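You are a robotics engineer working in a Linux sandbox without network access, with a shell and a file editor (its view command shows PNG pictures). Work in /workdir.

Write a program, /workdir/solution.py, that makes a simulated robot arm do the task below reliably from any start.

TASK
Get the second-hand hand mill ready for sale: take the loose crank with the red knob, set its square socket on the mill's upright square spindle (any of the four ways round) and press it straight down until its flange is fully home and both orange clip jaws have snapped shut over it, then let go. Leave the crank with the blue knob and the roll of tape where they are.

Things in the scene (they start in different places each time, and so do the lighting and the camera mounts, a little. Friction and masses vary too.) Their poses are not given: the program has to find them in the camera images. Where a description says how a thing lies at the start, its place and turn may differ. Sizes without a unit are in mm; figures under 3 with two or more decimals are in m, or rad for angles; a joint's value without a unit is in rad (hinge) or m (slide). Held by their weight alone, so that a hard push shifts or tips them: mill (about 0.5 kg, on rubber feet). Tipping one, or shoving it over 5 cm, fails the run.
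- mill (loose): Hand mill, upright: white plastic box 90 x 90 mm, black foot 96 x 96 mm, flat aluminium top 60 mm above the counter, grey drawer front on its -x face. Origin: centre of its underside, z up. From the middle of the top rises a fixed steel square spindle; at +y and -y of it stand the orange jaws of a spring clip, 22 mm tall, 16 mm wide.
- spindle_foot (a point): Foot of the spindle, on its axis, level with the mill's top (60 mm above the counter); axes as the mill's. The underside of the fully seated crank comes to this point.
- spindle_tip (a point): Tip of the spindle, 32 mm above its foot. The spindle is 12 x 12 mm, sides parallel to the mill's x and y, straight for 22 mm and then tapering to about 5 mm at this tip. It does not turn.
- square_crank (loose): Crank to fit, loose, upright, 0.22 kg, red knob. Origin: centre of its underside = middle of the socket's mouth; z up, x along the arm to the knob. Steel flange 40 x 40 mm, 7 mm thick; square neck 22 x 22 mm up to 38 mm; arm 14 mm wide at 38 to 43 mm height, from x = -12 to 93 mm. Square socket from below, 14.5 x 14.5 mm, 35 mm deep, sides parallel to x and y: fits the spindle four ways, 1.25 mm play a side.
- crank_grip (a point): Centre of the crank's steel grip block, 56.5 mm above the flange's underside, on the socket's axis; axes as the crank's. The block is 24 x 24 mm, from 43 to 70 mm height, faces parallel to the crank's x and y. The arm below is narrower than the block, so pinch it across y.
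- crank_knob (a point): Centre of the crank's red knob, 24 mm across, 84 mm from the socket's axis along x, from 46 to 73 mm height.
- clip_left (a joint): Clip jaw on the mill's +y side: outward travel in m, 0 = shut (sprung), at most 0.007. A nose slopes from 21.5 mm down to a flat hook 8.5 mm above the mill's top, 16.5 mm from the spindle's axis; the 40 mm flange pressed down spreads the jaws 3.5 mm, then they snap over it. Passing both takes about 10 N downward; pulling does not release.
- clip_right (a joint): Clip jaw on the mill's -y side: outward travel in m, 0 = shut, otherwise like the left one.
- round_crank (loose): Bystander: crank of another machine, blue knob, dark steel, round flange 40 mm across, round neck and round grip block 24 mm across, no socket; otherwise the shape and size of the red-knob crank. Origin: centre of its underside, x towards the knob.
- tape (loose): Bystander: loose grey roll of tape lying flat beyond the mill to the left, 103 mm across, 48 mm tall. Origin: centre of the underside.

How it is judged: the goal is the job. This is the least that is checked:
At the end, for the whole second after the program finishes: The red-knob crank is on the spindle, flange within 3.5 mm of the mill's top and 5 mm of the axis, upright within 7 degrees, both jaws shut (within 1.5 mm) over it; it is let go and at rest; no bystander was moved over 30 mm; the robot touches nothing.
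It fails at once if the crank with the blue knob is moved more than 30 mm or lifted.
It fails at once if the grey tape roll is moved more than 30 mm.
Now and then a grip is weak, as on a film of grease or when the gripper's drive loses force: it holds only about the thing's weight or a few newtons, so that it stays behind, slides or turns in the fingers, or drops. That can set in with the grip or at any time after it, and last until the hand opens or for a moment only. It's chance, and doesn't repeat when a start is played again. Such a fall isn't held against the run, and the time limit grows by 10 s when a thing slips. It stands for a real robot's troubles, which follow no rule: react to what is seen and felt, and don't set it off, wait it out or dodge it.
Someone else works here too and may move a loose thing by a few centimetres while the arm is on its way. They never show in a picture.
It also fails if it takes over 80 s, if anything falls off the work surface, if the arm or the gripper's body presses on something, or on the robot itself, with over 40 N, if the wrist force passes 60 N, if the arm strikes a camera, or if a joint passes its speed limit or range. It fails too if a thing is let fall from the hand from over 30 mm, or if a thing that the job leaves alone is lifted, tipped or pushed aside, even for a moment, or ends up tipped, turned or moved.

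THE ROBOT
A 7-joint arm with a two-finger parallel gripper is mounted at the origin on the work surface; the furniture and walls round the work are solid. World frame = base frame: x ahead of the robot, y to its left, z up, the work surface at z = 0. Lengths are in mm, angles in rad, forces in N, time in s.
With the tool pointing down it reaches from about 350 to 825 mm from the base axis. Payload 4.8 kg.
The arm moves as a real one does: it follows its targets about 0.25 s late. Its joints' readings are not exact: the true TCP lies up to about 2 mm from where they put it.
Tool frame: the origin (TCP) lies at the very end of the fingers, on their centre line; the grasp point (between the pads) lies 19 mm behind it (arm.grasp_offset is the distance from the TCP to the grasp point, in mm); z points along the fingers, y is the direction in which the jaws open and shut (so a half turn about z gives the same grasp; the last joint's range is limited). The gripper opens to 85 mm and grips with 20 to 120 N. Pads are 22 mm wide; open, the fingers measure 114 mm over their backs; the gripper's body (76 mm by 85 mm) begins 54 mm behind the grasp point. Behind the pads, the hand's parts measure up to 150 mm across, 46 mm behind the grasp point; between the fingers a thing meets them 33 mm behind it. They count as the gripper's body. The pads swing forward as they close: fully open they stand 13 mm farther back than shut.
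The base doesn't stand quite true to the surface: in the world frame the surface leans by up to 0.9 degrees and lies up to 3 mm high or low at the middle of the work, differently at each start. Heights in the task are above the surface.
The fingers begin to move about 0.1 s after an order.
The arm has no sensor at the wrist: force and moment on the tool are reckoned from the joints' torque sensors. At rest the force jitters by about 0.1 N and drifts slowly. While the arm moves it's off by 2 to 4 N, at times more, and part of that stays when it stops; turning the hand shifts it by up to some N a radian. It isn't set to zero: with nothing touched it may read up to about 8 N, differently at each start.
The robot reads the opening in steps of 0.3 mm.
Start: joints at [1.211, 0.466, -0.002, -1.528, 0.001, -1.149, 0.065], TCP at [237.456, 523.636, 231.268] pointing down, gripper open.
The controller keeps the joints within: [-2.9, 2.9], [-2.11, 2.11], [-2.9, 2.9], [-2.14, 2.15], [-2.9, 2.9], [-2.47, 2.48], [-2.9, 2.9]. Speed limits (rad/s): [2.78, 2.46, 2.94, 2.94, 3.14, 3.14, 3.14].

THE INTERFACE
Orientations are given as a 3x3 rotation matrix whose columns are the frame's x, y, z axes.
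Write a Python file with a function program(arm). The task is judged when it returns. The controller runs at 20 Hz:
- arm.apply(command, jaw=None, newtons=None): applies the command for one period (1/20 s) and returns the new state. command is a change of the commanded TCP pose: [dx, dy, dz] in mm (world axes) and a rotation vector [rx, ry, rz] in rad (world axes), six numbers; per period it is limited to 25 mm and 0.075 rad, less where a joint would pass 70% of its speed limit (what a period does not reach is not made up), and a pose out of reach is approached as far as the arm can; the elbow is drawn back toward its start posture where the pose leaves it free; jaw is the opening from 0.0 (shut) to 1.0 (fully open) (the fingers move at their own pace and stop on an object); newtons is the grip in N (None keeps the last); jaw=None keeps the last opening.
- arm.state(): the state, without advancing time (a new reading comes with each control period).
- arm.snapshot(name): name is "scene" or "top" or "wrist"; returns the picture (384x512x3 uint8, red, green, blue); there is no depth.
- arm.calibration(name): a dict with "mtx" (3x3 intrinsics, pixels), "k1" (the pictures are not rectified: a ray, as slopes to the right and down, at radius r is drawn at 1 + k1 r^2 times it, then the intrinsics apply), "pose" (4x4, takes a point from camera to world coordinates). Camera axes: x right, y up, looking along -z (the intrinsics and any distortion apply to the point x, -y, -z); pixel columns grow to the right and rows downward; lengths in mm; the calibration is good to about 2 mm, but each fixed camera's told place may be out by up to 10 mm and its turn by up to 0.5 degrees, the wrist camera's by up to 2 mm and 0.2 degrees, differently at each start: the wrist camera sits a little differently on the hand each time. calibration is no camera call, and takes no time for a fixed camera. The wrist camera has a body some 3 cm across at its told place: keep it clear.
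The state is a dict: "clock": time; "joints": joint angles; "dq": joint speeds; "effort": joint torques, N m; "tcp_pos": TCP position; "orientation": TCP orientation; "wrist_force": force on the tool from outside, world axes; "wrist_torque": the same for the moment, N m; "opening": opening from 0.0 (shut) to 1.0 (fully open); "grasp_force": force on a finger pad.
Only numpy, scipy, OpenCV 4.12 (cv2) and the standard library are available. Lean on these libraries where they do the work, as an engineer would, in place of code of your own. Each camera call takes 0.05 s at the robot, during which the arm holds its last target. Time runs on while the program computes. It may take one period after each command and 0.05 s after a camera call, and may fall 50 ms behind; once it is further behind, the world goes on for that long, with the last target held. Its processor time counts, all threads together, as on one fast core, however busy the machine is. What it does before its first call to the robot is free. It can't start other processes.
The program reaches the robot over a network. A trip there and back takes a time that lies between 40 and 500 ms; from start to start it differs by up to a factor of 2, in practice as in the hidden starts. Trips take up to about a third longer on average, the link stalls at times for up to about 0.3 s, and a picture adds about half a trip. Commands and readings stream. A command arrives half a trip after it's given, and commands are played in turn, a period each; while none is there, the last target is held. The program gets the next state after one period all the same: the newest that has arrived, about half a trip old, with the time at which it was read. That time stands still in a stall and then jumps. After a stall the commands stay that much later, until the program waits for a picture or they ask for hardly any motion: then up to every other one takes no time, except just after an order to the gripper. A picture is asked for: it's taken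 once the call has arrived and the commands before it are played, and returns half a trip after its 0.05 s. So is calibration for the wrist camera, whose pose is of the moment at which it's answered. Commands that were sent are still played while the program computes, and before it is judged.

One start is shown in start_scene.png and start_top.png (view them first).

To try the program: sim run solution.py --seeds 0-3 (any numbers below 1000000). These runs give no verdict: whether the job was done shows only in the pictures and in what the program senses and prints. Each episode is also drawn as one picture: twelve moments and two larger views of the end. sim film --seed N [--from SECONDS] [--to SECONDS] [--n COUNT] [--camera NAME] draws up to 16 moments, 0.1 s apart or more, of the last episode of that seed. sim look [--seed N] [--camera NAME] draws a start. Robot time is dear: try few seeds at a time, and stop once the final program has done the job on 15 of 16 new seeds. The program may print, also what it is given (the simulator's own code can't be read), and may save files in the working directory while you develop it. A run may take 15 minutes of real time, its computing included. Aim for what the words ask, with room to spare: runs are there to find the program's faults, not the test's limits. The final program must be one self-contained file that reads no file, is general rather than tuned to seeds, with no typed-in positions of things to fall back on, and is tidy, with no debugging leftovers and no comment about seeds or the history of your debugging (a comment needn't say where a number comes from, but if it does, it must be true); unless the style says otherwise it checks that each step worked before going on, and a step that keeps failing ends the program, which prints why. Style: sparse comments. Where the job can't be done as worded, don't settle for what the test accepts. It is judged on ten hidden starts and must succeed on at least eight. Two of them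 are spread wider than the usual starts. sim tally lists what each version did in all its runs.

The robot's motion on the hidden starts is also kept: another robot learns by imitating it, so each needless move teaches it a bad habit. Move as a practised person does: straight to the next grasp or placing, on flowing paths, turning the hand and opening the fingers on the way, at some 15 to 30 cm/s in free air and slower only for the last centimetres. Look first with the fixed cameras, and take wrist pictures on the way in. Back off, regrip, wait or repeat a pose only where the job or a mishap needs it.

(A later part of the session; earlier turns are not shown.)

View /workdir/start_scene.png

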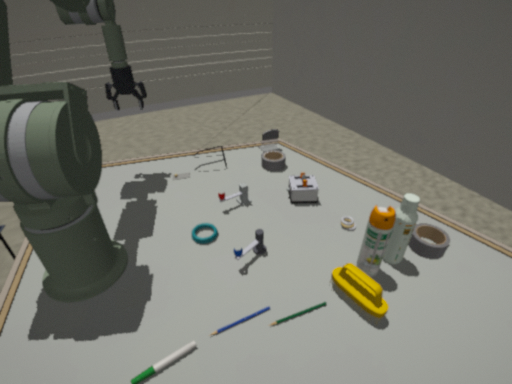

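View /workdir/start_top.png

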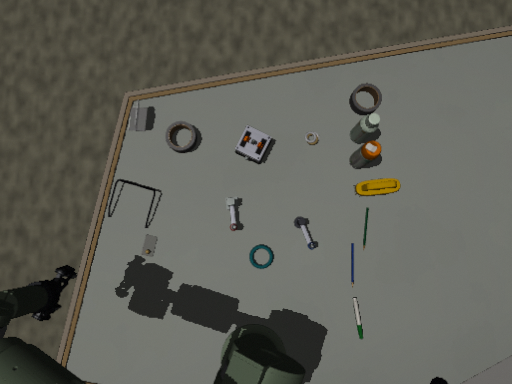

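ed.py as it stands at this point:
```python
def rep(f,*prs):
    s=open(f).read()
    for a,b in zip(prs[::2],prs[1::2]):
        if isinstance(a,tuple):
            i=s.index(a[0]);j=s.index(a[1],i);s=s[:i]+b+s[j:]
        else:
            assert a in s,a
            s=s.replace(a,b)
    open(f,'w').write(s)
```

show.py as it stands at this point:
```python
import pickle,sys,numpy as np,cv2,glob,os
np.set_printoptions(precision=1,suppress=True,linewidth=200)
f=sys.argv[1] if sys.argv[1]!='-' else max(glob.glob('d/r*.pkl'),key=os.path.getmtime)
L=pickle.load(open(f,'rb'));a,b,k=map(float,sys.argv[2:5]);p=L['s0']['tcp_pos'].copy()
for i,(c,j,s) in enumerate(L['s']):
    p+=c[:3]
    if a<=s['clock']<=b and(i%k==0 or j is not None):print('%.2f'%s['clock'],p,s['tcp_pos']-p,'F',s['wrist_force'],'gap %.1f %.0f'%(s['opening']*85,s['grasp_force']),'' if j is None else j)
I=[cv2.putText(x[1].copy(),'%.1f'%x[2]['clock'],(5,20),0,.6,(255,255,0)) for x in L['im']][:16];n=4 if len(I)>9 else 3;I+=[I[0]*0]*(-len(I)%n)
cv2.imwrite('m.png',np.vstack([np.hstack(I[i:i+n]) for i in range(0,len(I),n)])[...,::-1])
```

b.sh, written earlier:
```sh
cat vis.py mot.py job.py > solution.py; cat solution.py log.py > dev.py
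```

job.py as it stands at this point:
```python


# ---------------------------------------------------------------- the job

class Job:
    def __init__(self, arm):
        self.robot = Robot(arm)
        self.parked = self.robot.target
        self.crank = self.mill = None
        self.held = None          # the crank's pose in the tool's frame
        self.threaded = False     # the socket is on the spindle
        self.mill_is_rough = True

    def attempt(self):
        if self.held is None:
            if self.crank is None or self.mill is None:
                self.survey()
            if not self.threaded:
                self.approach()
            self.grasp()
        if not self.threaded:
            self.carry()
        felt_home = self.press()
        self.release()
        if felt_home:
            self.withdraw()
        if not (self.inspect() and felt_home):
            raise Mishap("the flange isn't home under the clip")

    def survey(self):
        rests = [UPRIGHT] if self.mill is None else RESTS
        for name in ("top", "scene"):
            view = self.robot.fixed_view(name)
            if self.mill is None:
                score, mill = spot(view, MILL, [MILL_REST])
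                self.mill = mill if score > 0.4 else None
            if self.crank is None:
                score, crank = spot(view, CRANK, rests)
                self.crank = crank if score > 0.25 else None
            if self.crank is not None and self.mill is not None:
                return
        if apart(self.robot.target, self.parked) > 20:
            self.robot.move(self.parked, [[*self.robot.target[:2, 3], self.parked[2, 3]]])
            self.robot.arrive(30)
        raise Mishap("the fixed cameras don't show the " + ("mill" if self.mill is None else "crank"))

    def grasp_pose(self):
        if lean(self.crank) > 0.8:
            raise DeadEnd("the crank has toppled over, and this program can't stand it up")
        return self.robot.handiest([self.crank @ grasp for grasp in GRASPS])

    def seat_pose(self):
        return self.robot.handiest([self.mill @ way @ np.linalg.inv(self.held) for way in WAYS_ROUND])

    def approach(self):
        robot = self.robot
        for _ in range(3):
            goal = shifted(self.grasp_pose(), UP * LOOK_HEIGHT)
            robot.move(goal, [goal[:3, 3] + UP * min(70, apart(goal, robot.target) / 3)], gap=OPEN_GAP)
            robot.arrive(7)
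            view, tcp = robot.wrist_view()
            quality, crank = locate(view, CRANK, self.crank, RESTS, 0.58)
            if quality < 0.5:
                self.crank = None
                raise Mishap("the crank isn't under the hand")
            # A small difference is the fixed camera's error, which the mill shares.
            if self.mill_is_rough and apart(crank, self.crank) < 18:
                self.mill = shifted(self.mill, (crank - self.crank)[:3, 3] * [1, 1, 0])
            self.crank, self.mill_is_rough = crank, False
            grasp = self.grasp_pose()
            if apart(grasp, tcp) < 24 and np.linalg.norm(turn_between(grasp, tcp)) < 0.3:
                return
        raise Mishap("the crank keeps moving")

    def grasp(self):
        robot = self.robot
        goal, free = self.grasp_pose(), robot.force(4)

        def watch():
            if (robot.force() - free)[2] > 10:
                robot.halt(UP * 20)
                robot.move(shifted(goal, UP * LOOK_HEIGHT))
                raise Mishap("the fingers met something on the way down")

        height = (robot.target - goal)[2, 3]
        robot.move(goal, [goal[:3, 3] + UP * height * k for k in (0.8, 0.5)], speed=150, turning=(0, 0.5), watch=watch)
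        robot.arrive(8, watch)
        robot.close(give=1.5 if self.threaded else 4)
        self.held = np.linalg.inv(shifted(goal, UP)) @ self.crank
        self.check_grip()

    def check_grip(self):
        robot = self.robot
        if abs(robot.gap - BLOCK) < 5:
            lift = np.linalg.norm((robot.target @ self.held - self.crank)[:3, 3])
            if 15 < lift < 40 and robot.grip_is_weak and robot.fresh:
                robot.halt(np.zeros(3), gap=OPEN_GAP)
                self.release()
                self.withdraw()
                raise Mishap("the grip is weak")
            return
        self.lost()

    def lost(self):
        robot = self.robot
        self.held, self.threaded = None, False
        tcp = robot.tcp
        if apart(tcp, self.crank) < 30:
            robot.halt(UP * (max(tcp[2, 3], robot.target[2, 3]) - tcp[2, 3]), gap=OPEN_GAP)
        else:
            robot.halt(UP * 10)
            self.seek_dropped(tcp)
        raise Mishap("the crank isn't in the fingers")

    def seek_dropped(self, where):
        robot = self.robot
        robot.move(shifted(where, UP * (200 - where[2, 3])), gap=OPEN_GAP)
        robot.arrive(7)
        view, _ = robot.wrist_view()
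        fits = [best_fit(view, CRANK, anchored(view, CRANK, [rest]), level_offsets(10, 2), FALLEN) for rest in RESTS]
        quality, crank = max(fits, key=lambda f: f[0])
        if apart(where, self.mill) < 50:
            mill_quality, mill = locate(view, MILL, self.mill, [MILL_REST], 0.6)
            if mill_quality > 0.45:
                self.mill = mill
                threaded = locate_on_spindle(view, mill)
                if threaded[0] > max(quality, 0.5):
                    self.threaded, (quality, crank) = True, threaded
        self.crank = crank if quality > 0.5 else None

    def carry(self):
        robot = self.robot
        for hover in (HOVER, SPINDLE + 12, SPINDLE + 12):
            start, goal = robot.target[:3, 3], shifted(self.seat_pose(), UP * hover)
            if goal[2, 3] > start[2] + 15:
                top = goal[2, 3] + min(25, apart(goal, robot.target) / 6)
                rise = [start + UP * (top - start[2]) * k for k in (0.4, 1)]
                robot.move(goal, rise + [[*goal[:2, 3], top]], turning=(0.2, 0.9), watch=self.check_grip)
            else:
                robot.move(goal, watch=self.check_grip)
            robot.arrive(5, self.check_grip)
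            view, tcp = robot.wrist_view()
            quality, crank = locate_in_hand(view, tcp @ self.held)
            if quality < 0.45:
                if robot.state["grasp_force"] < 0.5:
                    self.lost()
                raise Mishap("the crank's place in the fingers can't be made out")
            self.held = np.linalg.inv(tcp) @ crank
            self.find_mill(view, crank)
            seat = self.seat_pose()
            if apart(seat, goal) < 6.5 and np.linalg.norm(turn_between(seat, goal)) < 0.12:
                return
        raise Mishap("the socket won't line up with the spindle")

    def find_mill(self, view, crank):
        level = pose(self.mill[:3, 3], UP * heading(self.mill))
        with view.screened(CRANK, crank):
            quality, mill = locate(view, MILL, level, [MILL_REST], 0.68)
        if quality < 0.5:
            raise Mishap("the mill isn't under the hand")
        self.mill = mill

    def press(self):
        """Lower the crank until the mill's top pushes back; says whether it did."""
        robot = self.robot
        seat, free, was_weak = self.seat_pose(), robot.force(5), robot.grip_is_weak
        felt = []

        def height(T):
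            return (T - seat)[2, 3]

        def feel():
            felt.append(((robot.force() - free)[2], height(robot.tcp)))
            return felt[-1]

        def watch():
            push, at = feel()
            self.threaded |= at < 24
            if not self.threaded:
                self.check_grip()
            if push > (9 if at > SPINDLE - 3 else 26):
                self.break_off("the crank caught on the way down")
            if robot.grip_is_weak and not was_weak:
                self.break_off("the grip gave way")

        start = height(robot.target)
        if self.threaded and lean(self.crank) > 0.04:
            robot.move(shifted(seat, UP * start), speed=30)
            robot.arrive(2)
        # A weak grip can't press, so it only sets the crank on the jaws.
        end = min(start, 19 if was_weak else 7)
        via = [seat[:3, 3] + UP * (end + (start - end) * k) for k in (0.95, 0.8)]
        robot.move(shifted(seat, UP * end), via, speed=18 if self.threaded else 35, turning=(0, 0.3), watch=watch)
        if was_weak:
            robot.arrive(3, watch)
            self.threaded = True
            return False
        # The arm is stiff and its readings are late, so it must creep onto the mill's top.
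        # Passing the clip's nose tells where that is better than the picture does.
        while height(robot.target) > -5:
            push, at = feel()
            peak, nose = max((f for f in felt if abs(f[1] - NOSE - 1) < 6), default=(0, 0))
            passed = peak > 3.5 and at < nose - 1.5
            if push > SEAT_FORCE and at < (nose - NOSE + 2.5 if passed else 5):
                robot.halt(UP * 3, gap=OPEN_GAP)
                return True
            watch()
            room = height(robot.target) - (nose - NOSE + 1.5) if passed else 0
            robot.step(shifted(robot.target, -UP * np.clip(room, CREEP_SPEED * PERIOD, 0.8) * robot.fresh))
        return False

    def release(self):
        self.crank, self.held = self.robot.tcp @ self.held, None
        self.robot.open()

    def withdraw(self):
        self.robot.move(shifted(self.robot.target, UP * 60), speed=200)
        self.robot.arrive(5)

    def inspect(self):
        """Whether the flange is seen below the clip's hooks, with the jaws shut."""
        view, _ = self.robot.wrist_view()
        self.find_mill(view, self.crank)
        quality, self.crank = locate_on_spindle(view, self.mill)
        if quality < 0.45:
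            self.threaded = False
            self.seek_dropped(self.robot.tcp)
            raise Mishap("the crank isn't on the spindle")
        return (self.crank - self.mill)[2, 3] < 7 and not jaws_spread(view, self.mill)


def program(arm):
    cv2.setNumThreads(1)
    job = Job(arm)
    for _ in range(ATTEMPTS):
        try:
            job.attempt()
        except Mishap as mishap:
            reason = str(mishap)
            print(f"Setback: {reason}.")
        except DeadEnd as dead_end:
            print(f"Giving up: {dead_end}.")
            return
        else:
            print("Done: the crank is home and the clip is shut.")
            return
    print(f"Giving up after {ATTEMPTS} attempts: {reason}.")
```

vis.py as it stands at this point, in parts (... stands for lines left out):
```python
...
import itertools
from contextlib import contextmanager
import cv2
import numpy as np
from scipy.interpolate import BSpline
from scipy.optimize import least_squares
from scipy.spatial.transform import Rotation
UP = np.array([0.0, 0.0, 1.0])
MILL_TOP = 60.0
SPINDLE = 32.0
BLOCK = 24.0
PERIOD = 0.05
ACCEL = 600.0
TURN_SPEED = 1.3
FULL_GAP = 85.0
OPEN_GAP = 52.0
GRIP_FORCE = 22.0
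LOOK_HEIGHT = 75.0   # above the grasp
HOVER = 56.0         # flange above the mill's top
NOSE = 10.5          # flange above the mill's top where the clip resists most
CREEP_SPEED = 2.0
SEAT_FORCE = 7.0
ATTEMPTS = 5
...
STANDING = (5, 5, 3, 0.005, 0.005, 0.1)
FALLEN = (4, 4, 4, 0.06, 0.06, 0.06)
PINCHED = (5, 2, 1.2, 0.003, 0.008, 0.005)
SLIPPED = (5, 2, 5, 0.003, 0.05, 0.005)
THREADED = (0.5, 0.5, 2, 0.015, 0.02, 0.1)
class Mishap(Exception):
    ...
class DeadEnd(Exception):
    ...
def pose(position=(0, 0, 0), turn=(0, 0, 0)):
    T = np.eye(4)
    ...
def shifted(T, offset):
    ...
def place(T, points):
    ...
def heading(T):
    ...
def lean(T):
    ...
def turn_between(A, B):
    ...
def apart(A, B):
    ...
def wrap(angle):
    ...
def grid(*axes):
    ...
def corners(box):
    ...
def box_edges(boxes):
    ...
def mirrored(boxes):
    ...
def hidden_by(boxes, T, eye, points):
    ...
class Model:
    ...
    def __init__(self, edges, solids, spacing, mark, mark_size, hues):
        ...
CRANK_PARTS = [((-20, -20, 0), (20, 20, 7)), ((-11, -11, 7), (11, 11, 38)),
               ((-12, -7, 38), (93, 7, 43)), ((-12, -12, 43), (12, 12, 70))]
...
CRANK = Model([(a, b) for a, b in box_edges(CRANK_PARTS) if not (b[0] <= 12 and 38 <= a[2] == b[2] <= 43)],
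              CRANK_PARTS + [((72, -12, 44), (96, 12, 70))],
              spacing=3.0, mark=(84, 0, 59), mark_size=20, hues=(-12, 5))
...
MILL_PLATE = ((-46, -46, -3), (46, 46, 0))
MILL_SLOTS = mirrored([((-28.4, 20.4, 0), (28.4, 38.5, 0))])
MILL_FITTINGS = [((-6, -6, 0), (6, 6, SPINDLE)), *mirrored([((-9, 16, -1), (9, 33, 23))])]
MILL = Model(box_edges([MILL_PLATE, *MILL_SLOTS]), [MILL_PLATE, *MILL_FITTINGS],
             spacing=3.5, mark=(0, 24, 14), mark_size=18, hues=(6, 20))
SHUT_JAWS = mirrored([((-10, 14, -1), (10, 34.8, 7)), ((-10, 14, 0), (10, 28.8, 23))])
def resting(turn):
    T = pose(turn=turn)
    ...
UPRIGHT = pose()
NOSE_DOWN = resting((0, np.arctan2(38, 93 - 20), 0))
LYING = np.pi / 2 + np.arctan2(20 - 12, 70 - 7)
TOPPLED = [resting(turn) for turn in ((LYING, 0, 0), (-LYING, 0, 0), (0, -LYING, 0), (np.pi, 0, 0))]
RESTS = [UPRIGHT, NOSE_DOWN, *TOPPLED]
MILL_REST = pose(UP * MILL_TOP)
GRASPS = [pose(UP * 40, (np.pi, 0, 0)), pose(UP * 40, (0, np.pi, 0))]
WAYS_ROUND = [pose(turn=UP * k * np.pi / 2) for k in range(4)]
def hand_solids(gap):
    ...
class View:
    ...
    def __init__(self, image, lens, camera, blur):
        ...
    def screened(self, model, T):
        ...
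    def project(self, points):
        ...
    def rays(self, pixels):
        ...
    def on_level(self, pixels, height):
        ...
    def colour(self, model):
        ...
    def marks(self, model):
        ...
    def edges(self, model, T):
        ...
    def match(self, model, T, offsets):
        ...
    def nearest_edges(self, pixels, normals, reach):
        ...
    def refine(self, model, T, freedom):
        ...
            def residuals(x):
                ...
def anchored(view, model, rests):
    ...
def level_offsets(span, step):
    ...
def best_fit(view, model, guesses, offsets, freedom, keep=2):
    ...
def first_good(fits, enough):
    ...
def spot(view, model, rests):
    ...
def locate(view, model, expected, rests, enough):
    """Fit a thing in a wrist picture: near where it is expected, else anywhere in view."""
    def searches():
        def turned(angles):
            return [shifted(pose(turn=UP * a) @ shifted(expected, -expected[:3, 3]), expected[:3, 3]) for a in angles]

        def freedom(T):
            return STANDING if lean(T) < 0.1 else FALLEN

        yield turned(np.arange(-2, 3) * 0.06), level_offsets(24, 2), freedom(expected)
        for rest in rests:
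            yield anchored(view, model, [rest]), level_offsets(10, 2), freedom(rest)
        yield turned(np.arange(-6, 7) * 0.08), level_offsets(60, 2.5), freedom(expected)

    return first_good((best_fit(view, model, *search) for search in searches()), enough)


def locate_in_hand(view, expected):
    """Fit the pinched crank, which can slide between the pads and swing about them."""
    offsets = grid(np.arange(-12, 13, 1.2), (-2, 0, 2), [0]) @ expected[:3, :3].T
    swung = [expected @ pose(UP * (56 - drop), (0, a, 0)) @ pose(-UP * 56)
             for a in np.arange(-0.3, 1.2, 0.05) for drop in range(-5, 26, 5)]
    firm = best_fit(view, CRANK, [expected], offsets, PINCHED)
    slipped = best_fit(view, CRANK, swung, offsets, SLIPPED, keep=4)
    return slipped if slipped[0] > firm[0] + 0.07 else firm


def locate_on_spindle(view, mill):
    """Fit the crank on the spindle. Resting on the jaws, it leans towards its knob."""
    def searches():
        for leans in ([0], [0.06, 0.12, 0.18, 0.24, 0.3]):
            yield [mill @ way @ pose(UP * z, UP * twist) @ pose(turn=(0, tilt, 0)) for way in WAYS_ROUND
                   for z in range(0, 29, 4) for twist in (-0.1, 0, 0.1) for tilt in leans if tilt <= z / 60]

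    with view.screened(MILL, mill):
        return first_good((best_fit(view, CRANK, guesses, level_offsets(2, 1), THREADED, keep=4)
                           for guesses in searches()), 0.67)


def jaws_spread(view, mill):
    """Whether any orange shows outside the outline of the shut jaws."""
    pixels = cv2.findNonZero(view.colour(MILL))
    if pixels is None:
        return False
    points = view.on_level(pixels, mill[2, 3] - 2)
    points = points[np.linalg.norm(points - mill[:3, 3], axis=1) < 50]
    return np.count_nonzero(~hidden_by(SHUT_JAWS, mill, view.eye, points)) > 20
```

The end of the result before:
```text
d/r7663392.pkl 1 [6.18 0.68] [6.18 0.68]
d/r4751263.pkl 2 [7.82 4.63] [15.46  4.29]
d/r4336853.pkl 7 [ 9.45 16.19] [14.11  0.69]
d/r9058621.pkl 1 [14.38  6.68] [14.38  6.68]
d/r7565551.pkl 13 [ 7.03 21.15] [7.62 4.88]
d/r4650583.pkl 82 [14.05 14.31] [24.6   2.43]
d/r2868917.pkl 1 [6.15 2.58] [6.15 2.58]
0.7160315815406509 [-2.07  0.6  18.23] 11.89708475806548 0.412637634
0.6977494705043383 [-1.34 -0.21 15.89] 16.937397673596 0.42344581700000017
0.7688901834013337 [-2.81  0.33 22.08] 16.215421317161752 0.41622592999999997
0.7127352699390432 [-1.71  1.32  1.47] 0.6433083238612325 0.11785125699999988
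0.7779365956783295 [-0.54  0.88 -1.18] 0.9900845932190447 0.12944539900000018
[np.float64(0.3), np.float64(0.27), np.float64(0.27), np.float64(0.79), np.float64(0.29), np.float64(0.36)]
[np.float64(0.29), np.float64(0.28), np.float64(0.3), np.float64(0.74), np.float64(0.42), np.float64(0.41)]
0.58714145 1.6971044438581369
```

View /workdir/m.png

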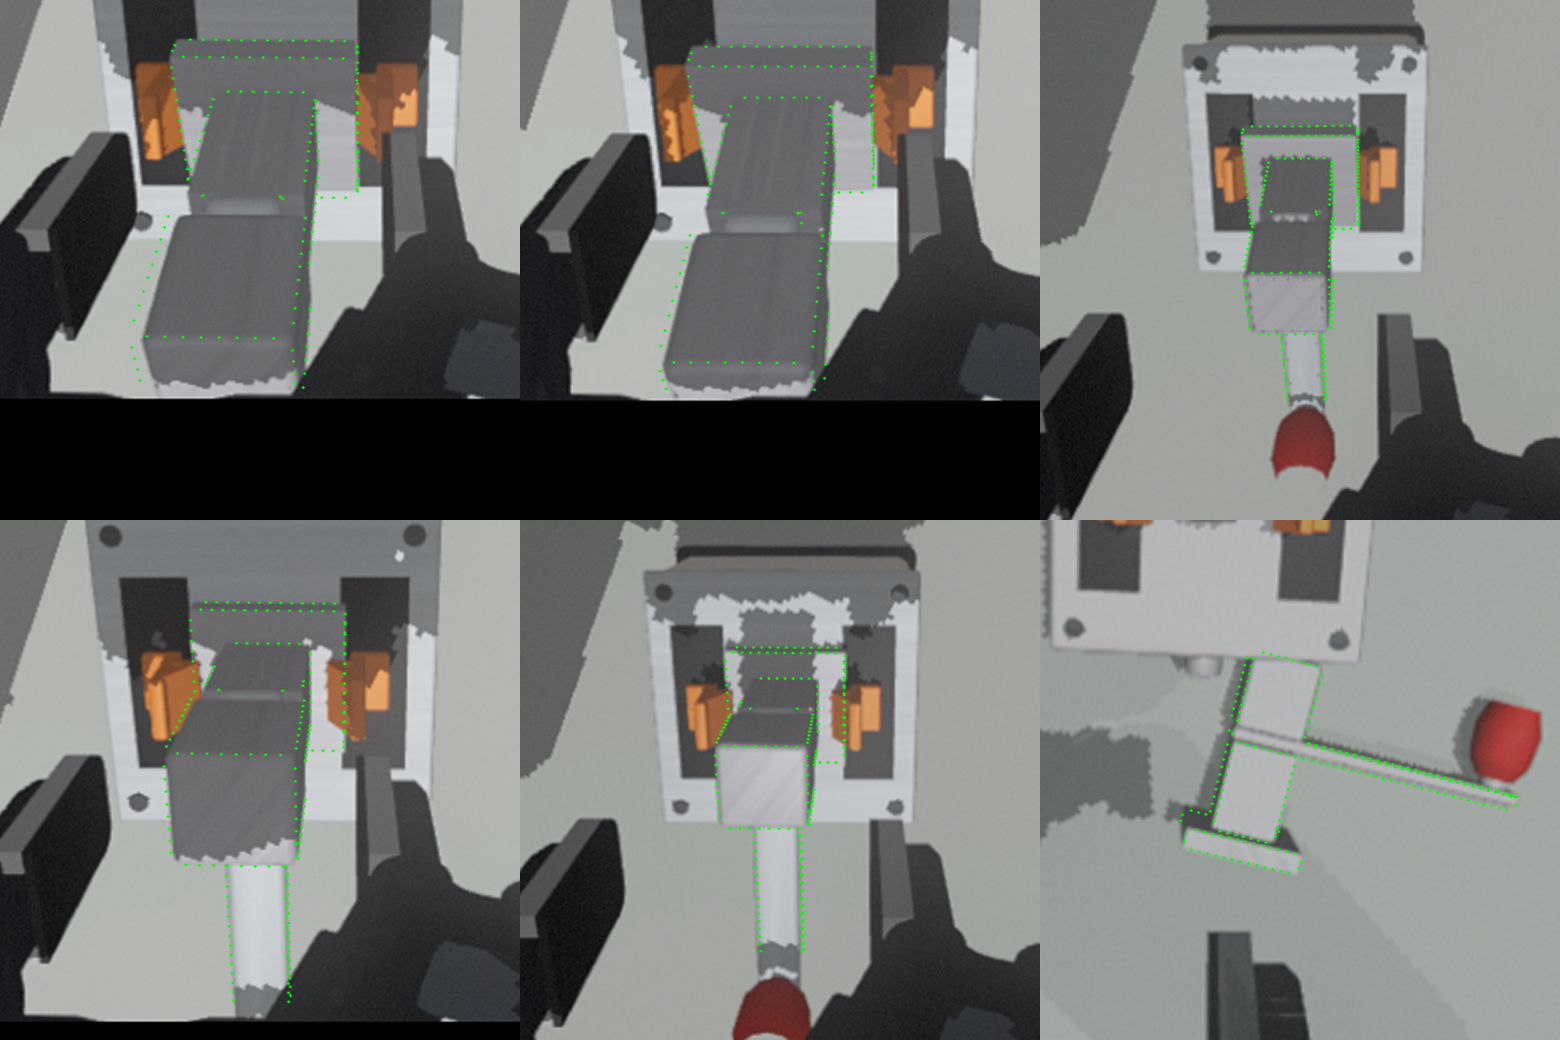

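```bash
cd /workdir; python3 - <<'E'
from ed import rep
rep('job.py',"        if felt_home:\n            self.withdraw()\n","        self.withdraw()\n",
"        self.threaded = False     #","        self.swing = 0.0          # how far the crank has swung in a weak grip\n        self.threaded = False     #",
"        return self.robot.handiest([self.mill @ way @ np.linalg.inv(self.held) for way in WAYS_ROUND])",
"        hand = pose(turn=(0, self.swing, 0)) @ np.linalg.inv(self.held)\n        return self.robot.handiest([self.mill @ way @ hand for way in WAYS_ROUND])",
"        self.held = np.linalg.inv(shifted(goal, UP)) @ self.crank\n","        self.held, self.swing = np.linalg.inv(shifted(goal, UP)) @ self.crank, 0.0\n",
"            self.find_mill(view, crank)\n","            self.swing = np.clip(-crank[2, 0], -0.25, 0.25) if lean(crank) > 0.08 else 0.0\n            self.find_mill(view, crank)\n",
"        seat, free, was_weak = self.seat_pose(), robot.force(5), robot.grip_is_weak\n        felt = []\n","        seat, free, felt = self.seat_pose(), robot.force(5), []\n        was_weak = robot.grip_is_weak or self.swing != 0\n",
'''                self.break_off("the crank caught''','''                robot.halt(UP * 3)
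                self.break_off("the crank caught''',
'''                self.break_off("the grip gave''','''                self.threaded |= height(robot.target) < 20
                robot.halt(-UP * max(at - 20, 0) * self.threaded)
                robot.arrive(3)
                self.break_off("the grip gave''',
"19 if was_weak","21 if was_weak",
"    def release(self):",'''    def break_off(self, reason):
        if self.threaded:
            self.release()
            self.withdraw()
            self.inspect()
        raise Mishap(reason)

    def release(self):''')
rep('job.py',"        self.release()\n        self.withdraw()\n        if not","        self.release()\n        if not",
"                self.release()\n                self.withdraw()\n","                self.release()\n","            self.release()\n            self.withdraw()\n","            self.release()\n",
"\n    def withdraw(self):\n","")
E
sh b.sh; cat job.py
cat > fault.py <<'E'
_st=Robot.step;_F={'done':False}
def _step(s,T=None,gap=None):
    j=_J[0]
    if not _F['done'] and j.held is not None:
        d=apart(s.tcp,j.mill)
        if MODE=='press' and d<8 and s.tcp[2,3]<131: gap=26.5;_F['done']=True
        if MODE=='swing' and d<10:
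            _F['done']=True;g=21
            for i in range(200):
                f=s.state['grasp_force']
                if f<1.9:break
                g+=.1 if f>10 else .015;_st(s,None,g)
            for i in range(15):_st(s)
            print('weak',g,f,s.state['grasp_force'],s.gap)
        if MODE=='nose' and s.target[2,3]>42:
            _F['done']=True;s.move(shifted(j.crank@pose((20,0,0))@NOSE_DOWN@np.linalg.inv(j.held),UP*8),[s.target[:3,3]+UP*30],speed=60,turning=(.3,1));s.arrive(2);j.release();s.move(shifted(s.target,UP*20));j.crank=None;j.seek_dropped(s.tcp);raise Mishap('injected')
    _st(s,T,gap)
Robot.step=_step
E
for m in press:12 swing:11 nose:8; do (cat dev.py; echo "MODE='${m%:*}'"; cat fault.py) > devf.py; sim run devf.py --seeds ${m#*:}; done
```

```text


# ---------------------------------------------------------------- the job

class Job:
    def __init__(self, arm):
        self.robot = Robot(arm)
        self.parked = self.robot.target
        self.crank = self.mill = None
        self.held = None          # the crank's pose in the tool's frame
        self.swing = 0.0          # how far the crank has swung in a weak grip
        self.threaded = False     # the socket is on the spindle
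        self.mill_is_rough = True

    def attempt(self):
        if self.held is None:
            if self.crank is None or self.mill is None:
                self.survey()
            if not self.threaded:
                self.approach()
            self.grasp()
        if not self.threaded:
            self.carry()
        felt_home = self.press()
        self.release()
        if not (self.inspect() and felt_home):
            raise Mishap("the flange isn't home under the clip")

    def survey(self):
        rests = [UPRIGHT] if self.mill is None else RESTS
        for name in ("top", "scene"):
            view = self.robot.fixed_view(name)
            if self.mill is None:
                score, mill = spot(view, MILL, [MILL_REST])
                self.mill = mill if score > 0.4 else None
            if self.crank is None:
                score, crank = spot(view, CRANK, rests)
                self.crank = crank if score > 0.25 else None
            if self.crank is not None and self.mill is not None:
                return
        if apart(self.robot.target, self.parked) > 20:
            self.robot.move(self.parked, [[*self.robot.target[:2, 3], self.parked[2, 3]]])
            self.robot.arrive(30)
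        raise Mishap("the fixed cameras don't show the " + ("mill" if self.mill is None else "crank"))

    def grasp_pose(self):
        if lean(self.crank) > 0.8:
            raise DeadEnd("the crank has toppled over, and this program can't stand it up")
        return self.robot.handiest([self.crank @ grasp for grasp in GRASPS])

    def seat_pose(self):
        hand = pose(turn=(0, self.swing, 0)) @ np.linalg.inv(self.held)
        return self.robot.handiest([self.mill @ way @ hand for way in WAYS_ROUND])

    def approach(self):
        robot = self.robot
        for _ in range(3):
            goal = shifted(self.grasp_pose(), UP * LOOK_HEIGHT)
            robot.move(goal, [goal[:3, 3] + UP * min(70, apart(goal, robot.target) / 3)], gap=OPEN_GAP)
            robot.arrive(7)
            view, tcp = robot.wrist_view()
            quality, crank = locate(view, CRANK, self.crank, RESTS, 0.58)
            if quality < 0.5:
                self.crank = None
                raise Mishap("the crank isn't under the hand")
            # A small difference is the fixed camera's error, which the mill shares.
            if self.mill_is_rough and apart(crank, self.crank) < 18:
                self.mill = shifted(self.mill, (crank - self.crank)[:3, 3] * [1, 1, 0])
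            self.crank, self.mill_is_rough = crank, False
            grasp = self.grasp_pose()
            if apart(grasp, tcp) < 24 and np.linalg.norm(turn_between(grasp, tcp)) < 0.3:
                return
        raise Mishap("the crank keeps moving")

    def grasp(self):
        robot = self.robot
        goal, free = self.grasp_pose(), robot.force(4)

        def watch():
            if (robot.force() - free)[2] > 10:
                robot.halt(UP * 20)
                robot.move(shifted(goal, UP * LOOK_HEIGHT))
                raise Mishap("the fingers met something on the way down")

        height = (robot.target - goal)[2, 3]
        robot.move(goal, [goal[:3, 3] + UP * height * k for k in (0.8, 0.5)], speed=150, turning=(0, 0.5), watch=watch)
        robot.arrive(8, watch)
        robot.close(give=1.5 if self.threaded else 4)
        self.held, self.swing = np.linalg.inv(shifted(goal, UP)) @ self.crank, 0.0
        self.check_grip()

    def check_grip(self):
        robot = self.robot
        if abs(robot.gap - BLOCK) < 5:
            lift = np.linalg.norm((robot.target @ self.held - self.crank)[:3, 3])
            if 15 < lift < 40 and robot.grip_is_weak and robot.fresh:
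                robot.halt(np.zeros(3), gap=OPEN_GAP)
                self.release()
                raise Mishap("the grip is weak")
            return
        self.lost()

    def lost(self):
        robot = self.robot
        self.held, self.threaded = None, False
        tcp = robot.tcp
        if apart(tcp, self.crank) < 30:
            robot.halt(UP * (max(tcp[2, 3], robot.target[2, 3]) - tcp[2, 3]), gap=OPEN_GAP)
        else:
            robot.halt(UP * 10)
            self.seek_dropped(tcp)
        raise Mishap("the crank isn't in the fingers")

    def seek_dropped(self, where):
        robot = self.robot
        robot.move(shifted(where, UP * (200 - where[2, 3])), gap=OPEN_GAP)
        robot.arrive(7)
        view, _ = robot.wrist_view()
        fits = [best_fit(view, CRANK, anchored(view, CRANK, [rest]), level_offsets(10, 2), FALLEN) for rest in RESTS]
        quality, crank = max(fits, key=lambda f: f[0])
        if apart(where, self.mill) < 50:
            mill_quality, mill = locate(view, MILL, self.mill, [MILL_REST], 0.6)
            if mill_quality > 0.45:
                self.mill = mill
                threaded = locate_on_spindle(view, mill)
                if threaded[0] > max(quality, 0.5):
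                    self.threaded, (quality, crank) = True, threaded
        self.crank = crank if quality > 0.5 else None

    def carry(self):
        robot = self.robot
        for hover in (HOVER, SPINDLE + 12, SPINDLE + 12):
            start, goal = robot.target[:3, 3], shifted(self.seat_pose(), UP * hover)
            if goal[2, 3] > start[2] + 15:
                top = goal[2, 3] + min(25, apart(goal, robot.target) / 6)
                rise = [start + UP * (top - start[2]) * k for k in (0.4, 1)]
                robot.move(goal, rise + [[*goal[:2, 3], top]], turning=(0.2, 0.9), watch=self.check_grip)
            else:
                robot.move(goal, watch=self.check_grip)
            robot.arrive(5, self.check_grip)
            view, tcp = robot.wrist_view()
            quality, crank = locate_in_hand(view, tcp @ self.held)
            if quality < 0.45:
                if robot.state["grasp_force"] < 0.5:
                    self.lost()
                raise Mishap("the crank's place in the fingers can't be made out")
            self.held = np.linalg.inv(tcp) @ crank
            self.swing = np.clip(-crank[2, 0], -0.25, 0.25) if lean(crank) > 0.08 else 0.0
            self.find_mill(view, crank)
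            seat = self.seat_pose()
            if apart(seat, goal) < 6.5 and np.linalg.norm(turn_between(seat, goal)) < 0.12:
                return
        raise Mishap("the socket won't line up with the spindle")

    def find_mill(self, view, crank):
        level = pose(self.mill[:3, 3], UP * heading(self.mill))
        with view.screened(CRANK, crank):
            quality, mill = locate(view, MILL, level, [MILL_REST], 0.68)
        if quality < 0.5:
            raise Mishap("the mill isn't under the hand")
        self.mill = mill

    def press(self):
        """Lower the crank until the mill's top pushes back; says whether it did."""
        robot = self.robot
        seat, free, felt = self.seat_pose(), robot.force(5), []
        was_weak = robot.grip_is_weak or self.swing != 0

        def height(T):
            return (T - seat)[2, 3]

        def feel():
            felt.append(((robot.force() - free)[2], height(robot.tcp)))
            return felt[-1]

        def watch():
            push, at = feel()
            self.threaded |= at < 24
            if not self.threaded:
                self.check_grip()
            if push > (9 if at > SPINDLE - 3 else 26):
                robot.halt(UP * 3)
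                self.break_off("the crank caught on the way down")
            if robot.grip_is_weak and not was_weak:
                self.threaded |= height(robot.target) < 20
                robot.halt(-UP * max(at - 20, 0) * self.threaded)
                robot.arrive(3)
                self.break_off("the grip gave way")

        start = height(robot.target)
        if self.threaded and lean(self.crank) > 0.04:
            robot.move(shifted(seat, UP * start), speed=30)
            robot.arrive(2)
        # A weak grip can't press, so it only sets the crank on the jaws.
        end = min(start, 21 if was_weak else 7)
        via = [seat[:3, 3] + UP * (end + (start - end) * k) for k in (0.95, 0.8)]
        robot.move(shifted(seat, UP * end), via, speed=18 if self.threaded else 35, turning=(0, 0.3), watch=watch)
        if was_weak:
            robot.arrive(3, watch)
            self.threaded = True
            return False
        # The arm is stiff and its readings are late, so it must creep onto the mill's top.
        # Passing the clip's nose tells where that is better than the picture does.
        while height(robot.target) > -5:
            push, at = feel()
            peak, nose = max((f for f in felt if abs(f[1] - NOSE - 1) < 6), default=(0, 0))
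            passed = peak > 3.5 and at < nose - 1.5
            if push > SEAT_FORCE and at < (nose - NOSE + 2.5 if passed else 5):
                robot.halt(UP * 3, gap=OPEN_GAP)
                return True
            watch()
            room = height(robot.target) - (nose - NOSE + 1.5) if passed else 0
            robot.step(shifted(robot.target, -UP * np.clip(room, CREEP_SPEED * PERIOD, 0.8) * robot.fresh))
        return False

    def break_off(self, reason):
        if self.threaded:
            self.release()
            self.inspect()
        raise Mishap(reason)

    def release(self):
        self.crank, self.held = self.robot.tcp @ self.held, None
        self.robot.open()
        self.robot.move(shifted(self.robot.target, UP * 60), speed=200)
        self.robot.arrive(5)

    def inspect(self):
        """Whether the flange is seen below the clip's hooks, with the jaws shut."""
        view, _ = self.robot.wrist_view()
        self.find_mill(view, self.crank)
        quality, self.crank = locate_on_spindle(view, self.mill)
        if quality < 0.45:
            self.threaded = False
            self.seek_dropped(self.robot.tcp)
            raise Mishap("the crank isn't on the spindle")
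        return (self.crank - self.mill)[2, 3] < 7 and not jaws_spread(view, self.mill)


def program(arm):
    cv2.setNumThreads(1)
    job = Job(arm)
    for _ in range(ATTEMPTS):
        try:
            job.attempt()
        except Mishap as mishap:
            reason = str(mishap)
            print(f"Setback: {reason}.")
        except DeadEnd as dead_end:
            print(f"Giving up: {dead_end}.")
            return
        else:
            print("Done: the crank is home and the clip is shut.")
            return
    print(f"Giving up after {ATTEMPTS} attempts: {reason}.")
seed 12: ran (21.55 s, 1.1 s of it while the program computed)
  peaks (forces smoothed over 0.04 s; joint_speed as a share of its limit): {'wrist_N': 16.34, 'joint_speed': 0.52}
  printed:
    0.00 spot M 0.79 [654.07 -36.38  60.  ] [ 0.    0.   17.19] 
    0.00 spot C 0.57 [489.01 153.52   0.  ] [  0.     0.   -44.87] 
    3.71 locate C 0.80 [487.86 141.14  -4.17] [  0.01   0.07 -44.62] 
    8.11 locate_in_hand C 0.69 [-2.84 -0.52  1.13] [-0.07 -0.28  0.07] 
    8.11 locate M 0.88 [651.89 -42.62  61.89] [-0.13 -0.1  18.42] 
    11.75 locate M 0.88 [652.01 -42.96  61.14] [-0.07 -0.08 18.51] 
    11.75 locate_on_spindle C 0.80 [ 0.45  1.49 13.28] [  0.18   9.45 -89.33] False
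    Setback: the grip gave way.
    18.26 press True at 0.4
    19.96 locate M 0.87 [651.29 -42.87  61.19] [-0.07 -0.07 17.99] 
    19.96 locate_on_spindle C 0.71 [ 0.28 -0.24 -0.55] [ -0.1   -0.19 -91.2 ] False
    Done: the crank is home and the clip is shut.
    d/r4642376.pkl
seed 12 drawn, picture: /workdir/pics/film_40_12.png
1 run
seed 11: ran (23.72 s, 3.43 s of it while the program computed)
  peaks (forces smoothed over 0.04 s; joint_speed as a share of its limit): {'wrist_N': 13.16, 'joint_speed': 0.55}
  printed:
    0.00 spot M 0.77 [593.19 -34.86  60.  ] [  0.     0.   148.97] 
    0.00 spot C 0.44 [556.4  147.24   0.  ] [  0.     0.   160.43] 
    3.60 locate C 0.84 [564.2  147.82  -5.43] [ -0.18   0.13 162.78] 
    weak 24.715000000000053 0.017627547931624576 0.0 24.76844262295082
    10.78 locate_in_hand C 0.48 [-19.03   1.81   0.41] [-0.2  33.03 -0.28] 
    10.78 locate M 0.90 [600.38 -34.06  55.02] [  0.04  -0.04 148.07] 
    12.11 locate_in_hand C 0.53 [ -6.69  -3.29 -18.53] [0.   5.17 0.15] 
    12.11 locate M 0.82 [600.29 -32.27  58.81] [ -0.03   0.2  148.05] 
    13.58 locate_in_hand C 0.36 [-24.76   3.1   -7.1 ] [-0.05 10.22  0.02] 
    14.83 locate M 0.75 [599.69 -33.45  54.69] [ -0.04   0.29 148.  ] 
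    14.83 locate_on_spindle C 0.38 [-0.67  0.56 19.07] [ -1.09  11.14 -91.44] True
    Setback: the crank isn't in the fingers.
    14.83 spot C 0.33 [575.85 -76.57   9.23] [  0.    27.5  114.59] 
    18.09 locate C 0.21 [601.33 -64.19   7.72] [ -0.48  27.75 141.77] 
    Setback: the crank isn't under the hand.
    18.09 spot C 0.34 [484.98 119.37   9.23] [  0.    27.5  -67.79] 
    20.81 locate C 0.37 [495.25  -9.86  21.29] [ 97.53  -0.69 103.07] 
    Setback: the crank isn't under the hand.
    20.81 spot C 0.37 [584.21 244.99  20.72] [ -97.24    0.   -125.09] 
    Giving up: the crank has toppled over, and this program can't stand it up.
    d/r1520970.pkl
seed 11 drawn, picture: /workdir/pics/film_41_11.png
1 run
seed 8: ran (24.49 s, 1.04 s of it while the program computed)
  peaks (forces smoothed over 0.04 s; joint_speed as a share of its limit): {'wrist_N': 13.63, 'joint_speed': 0.65}; upsets: ['square_crank was moved 16 mm at 2.8 s']
  printed:
    0.00 spot M 0.77 [648.78 -22.11  60.  ] [   0.      0.   -159.46] 
    0.00 spot C 0.46 [482.97 191.3    0.  ] [  0.    0.  154.7] 
    3.90 locate C 0.70 [488.68 211.95  -2.29] [ -0.22   0.01 159.07] 
    Setback: injected.
    12.39 locate C 0.72 [471.44 222.23   4.74] [  0.28  27.11 157.63] 
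    17.16 locate_in_hand C 0.74 [-0.72 -0.43 -0.2 ] [-0.06 -0.12  0.02] 
    17.16 locate M 0.88 [645.29 -17.62  56.69] [   0.07   -0.1  -159.87] 
    21.32 press True at 1.4
    22.96 locate M 0.89 [645.02 -15.64  56.29] [   0.06   -0.15 -159.91] 
    22.96 locate_on_spindle C 0.74 [-0.62 -0.89  4.58] [-0.73 -0.61 -1.09] False
    Done: the crank is home and the clip is shut.
    d/r442730.pkl
seed 8 drawn, picture: /workdir/pics/film_42_8.png
1 run
```

```bash
cd /workdir; python3 show.py d/r1520970.pkl 0 0 1
```

View /workdir/m.png

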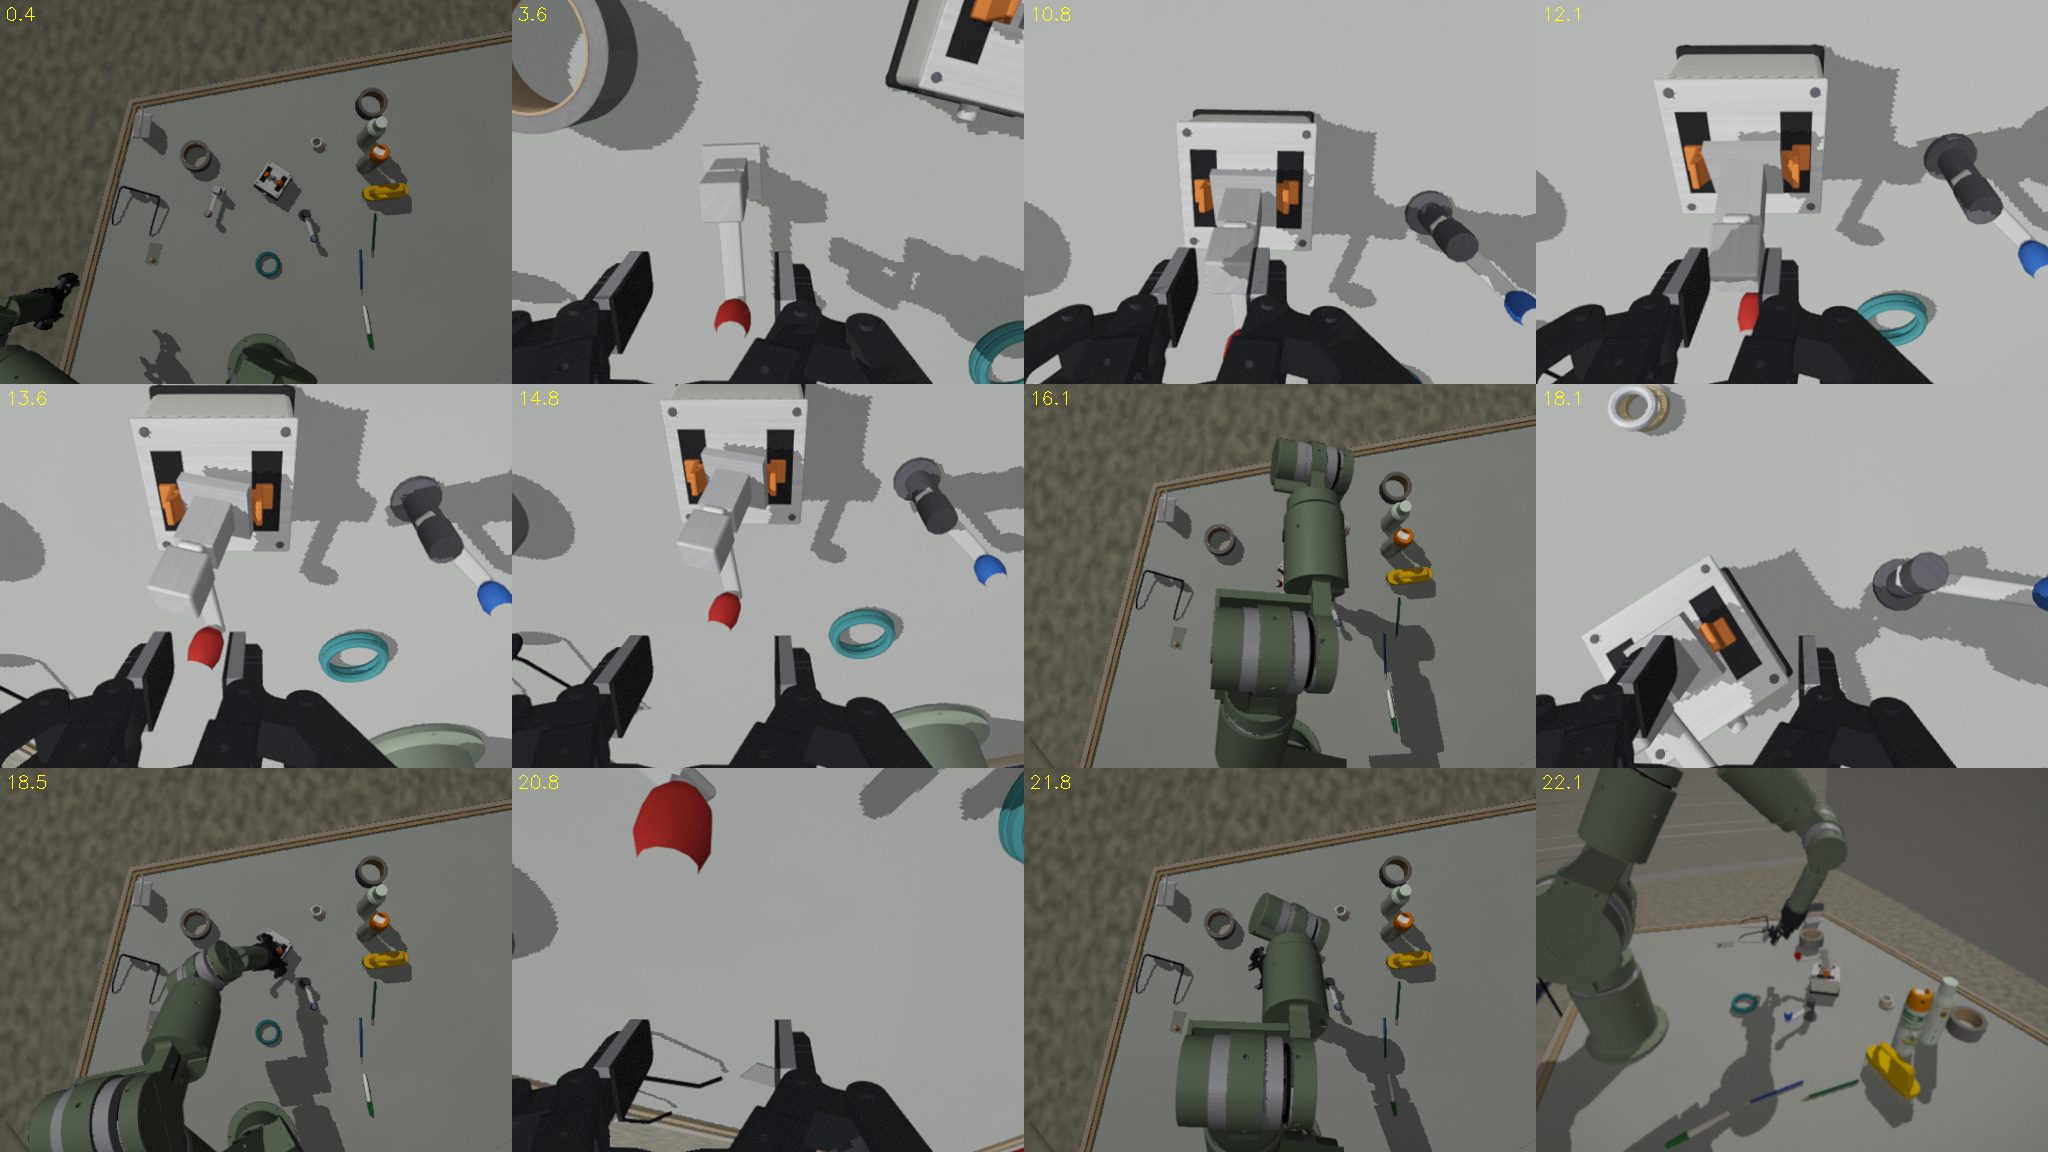

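```bash
cd /workdir; python3 - <<'E'
from ed import rep
rep('vis.py',"slipped[0] > firm[0] + 0.07","slipped[0] > max(firm[0] + 0.07, 0.58)","range(-5, 26, 5)","range(-5, 31, 5)","np.arange(-0.3, 1.2, 0.05)","np.arange(-0.3, 0.9, 0.05)",
("    def searches():\n        for leans","def jaws_spread"),'''    def search(rolls, pitches, heights):
        guesses = [mill @ way @ pose(UP * z, UP * twist) @ pose(turn=(roll, pitch, 0)) for way in WAYS_ROUND
                   for roll, pitch, z, twist in itertools.product(rolls, pitches, heights, (-0.1, 0, 0.1))]
        return best_fit(view, CRANK, guesses, level_offsets(2, 1), FALLEN if any(rolls) else THREADED, keep=4)

    leans = np.arange(1, 6) * 0.06
    stages = [([0], [0], range(0, 29, 4)), ([0], leans, range(8, 29, 4)), (np.r_[-leans, leans], leans, (16, 20, 24))]
    with view.screened(MILL, mill):
        return first_good((search(*stage) for stage in stages), 0.66)


''')
rep('mot.py','raise Mishap("the fingers','raise DeadEnd("the fingers')
rep('job.py',("        felt_home = self.press()","        for name in"),'''        try:
            self.press()
        except Mishap as mishap:
            if not self.threaded:
                raise
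            print(f"Press cut short: {mishap}.")
        self.release()
        if not self.inspect():
            raise Mishap("the flange isn't home under the clip")

    def survey(self):
        robot = self.robot
        if apart(robot.target, self.parked) > 20:
            robot.move(self.parked, [[*robot.target[:2, 3], self.parked[2, 3]]])
            robot.arrive(30)
        rests = [UPRIGHT] if self.mill is None else RESTS
''',"self.robot.fixed_view","robot.fixed_view",
("        if apart(self.robot.target, self.parked)",'        raise Mishap("the fixed'),"",
"        self.held, self.threaded = None, False\n        tcp = robot.tcp\n        if apart(tcp, self.crank) < 30:","        tcp, self.held, self.threaded = robot.tcp, None, False\n        if apart(tcp, self.crank) < 30 and apart(tcp, self.mill) > 50:",
'''UP * LOOK_HEIGHT))
                raise''','''UP * LOOK_HEIGHT))
                if self.threaded:
                    robot.arrive(5)
                    self.inspect()
                raise''',
("            quality, crank = locate_in_hand","            seat = self.seat_pose()\n            if"),'''            self.check_grip()
            quality, crank = locate_in_hand(view, tcp @ self.held)
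            self.find_mill(view, crank)
            if quality < 0.52 or (crank - self.mill)[2, 3] < SPINDLE - 3:
                if locate_on_spindle(view, self.mill)[0] > 0.58:
                    self.threaded = True
                    self.release()
                    self.inspect()
                    raise Mishap("the crank slid down onto the spindle")
            if quality < 0.48:
                raise Mishap("the crank's place in the fingers can't be made out")
            self.held = np.linalg.inv(tcp) @ crank
            self.swing = np.clip(-crank[2, 0], -0.25, 0.25) if lean(crank) > 0.08 else 0.0
''',
'"""Lower the crank until the mill\'s top pushes back; says whether it did."""','"""Lower the crank until the mill\'s top pushes back."""',
"self.break_off(","raise Mishap(",
"            self.threaded = True\n            return False",'            self.threaded = True\n            raise Mishap("the grip is too weak to press")',
"                return True\n","                return\n",
("        return False\n\n    def break_off","    def release"),'''        raise Mishap("the mill's top wasn't felt")

''',
"        robot.move(goal, [goal[:3, 3] + UP * height * k for k in (0.8, 0.5)], speed","        via = [goal[:3, 3] + UP * height * k for k in (0.8, 0.5)]\n        robot.move(goal, via, speed",
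("        if abs(robot.gap - BLOCK) < 5:","    def lost"),'''        if abs(robot.gap - BLOCK) > 5:
            self.lost()
        lift = np.linalg.norm((robot.target @ self.held - self.crank)[:3, 3])
        if 15 < lift < 40 and robot.grip_is_weak and robot.fresh:
            robot.halt(np.zeros(3), gap=OPEN_GAP)
            self.release()
            raise Mishap("the grip is weak")

''')
E
sh b.sh
cat > fault.py <<'E'
_st=Robot.step;_F={'done':False}
def _step(s,T=None,gap=None):
    j=_J[0]
    if MODE=='spindle' and not _F['done'] and j.held is not None and apart(s.tcp,j.mill)<6:
        _F['done']=True
        for i in range(6):_st(s)
        _st(s,None,27)
        for i in range(5):_st(s)
        gap=0
    _st(s,T,gap)
Robot.step=_step
_cl=Robot.close
def _close(s,give):
    if MODE=='swing' and not _F['done']:
        _F['done']=True;c=_J[0].crank;s.move(c@pose(UP*64,(0,-.3,0))@pose(-UP*56)@np.linalg.inv(c)@s.target,speed=30);s.arrive(2)
    _cl(s,give)
Robot.close=_close
E
for m in spindle:11 swing:6; do (cat dev.py; echo "MODE='${m%:*}'"; cat fault.py) > devf.py; sim run devf.py --seeds ${m#*:}; done
```

```text
seed 11: ran (15.82 s, 0.95 s of it while the program computed)
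  peaks (forces smoothed over 0.04 s; joint_speed as a share of its limit): {'wrist_N': 17.13, 'joint_speed': 0.2}
  printed:
    0.00 spot M 0.77 [593.19 -34.86  60.  ] [  0.     0.   148.97] 
    0.00 spot C 0.44 [556.4  147.24   0.  ] [  0.     0.   160.43] 
    3.59 locate C 0.84 [564.35 147.84  -5.49] [ -0.17   0.13 162.79] 
    9.97 locate M 0.85 [599.43 -34.37  52.6 ] [  0.04   0.07 147.9 ] 
    9.97 locate_on_spindle C 0.82 [-0.82 -1.13  0.25] [0.07 0.27 3.36] False
    Setback: the crank isn't in the fingers.
    12.57 press None at 0.3
    14.28 locate M 0.87 [600.69 -33.72  53.98] [ -0.02   0.06 148.02] 
    14.28 locate_on_spindle C 0.77 [-2.16  0.3   4.48] [ 0.03 -0.11  1.08] False
    Done: the crank is home and the clip is shut.
    d/r8226060.pkl
seed 11 drawn, picture: /workdir/pics/film_43_11.png
1 run
seed 6: ran (21.93 s, 0.82 s of it while the program computed)
  peaks (forces smoothed over 0.04 s; joint_speed as a share of its limit): {'wrist_N': 16.58, 'joint_speed': 0.4}
  printed:
    0.00 spot M 0.67 [638.6   43.56  60.  ] [  0.     0.   171.89] 
    0.00 spot C 0.51 [489.11  73.28   0.  ] [ 0.    0.   45.84] 
    3.91 locate C 0.75 [486.02  75.06   0.14] [ 0.27  0.05 45.23] 
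    Setback: the grip is weak.
    8.58 locate C 0.81 [480.22  76.99  -0.67] [ 0.18  0.34 45.48] 
    9.69 locate C 0.76 [481.74  74.66   1.98] [ 0.19  0.43 44.38] 
    13.77 locate_in_hand C 0.71 [ 0.94 -0.14 -0.1 ] [0.04 0.19 0.14] 
    13.77 locate M 0.84 [634.26  46.18  59.17] [  0.03  -0.11 171.7 ] 
    18.13 press None at 2.5
    20.39 locate M 0.87 [635.05  46.26  58.57] [  0.08  -0.19 172.04] 
    20.39 locate_on_spindle C 0.75 [ 1.02 -0.04  0.13] [  -0.39    0.51 -179.84] False
    Done: the crank is home and the clip is shut.
    d/r3110536.pkl
seed 6 drawn, picture: /workdir/pics/film_44_6.png
1 run
```

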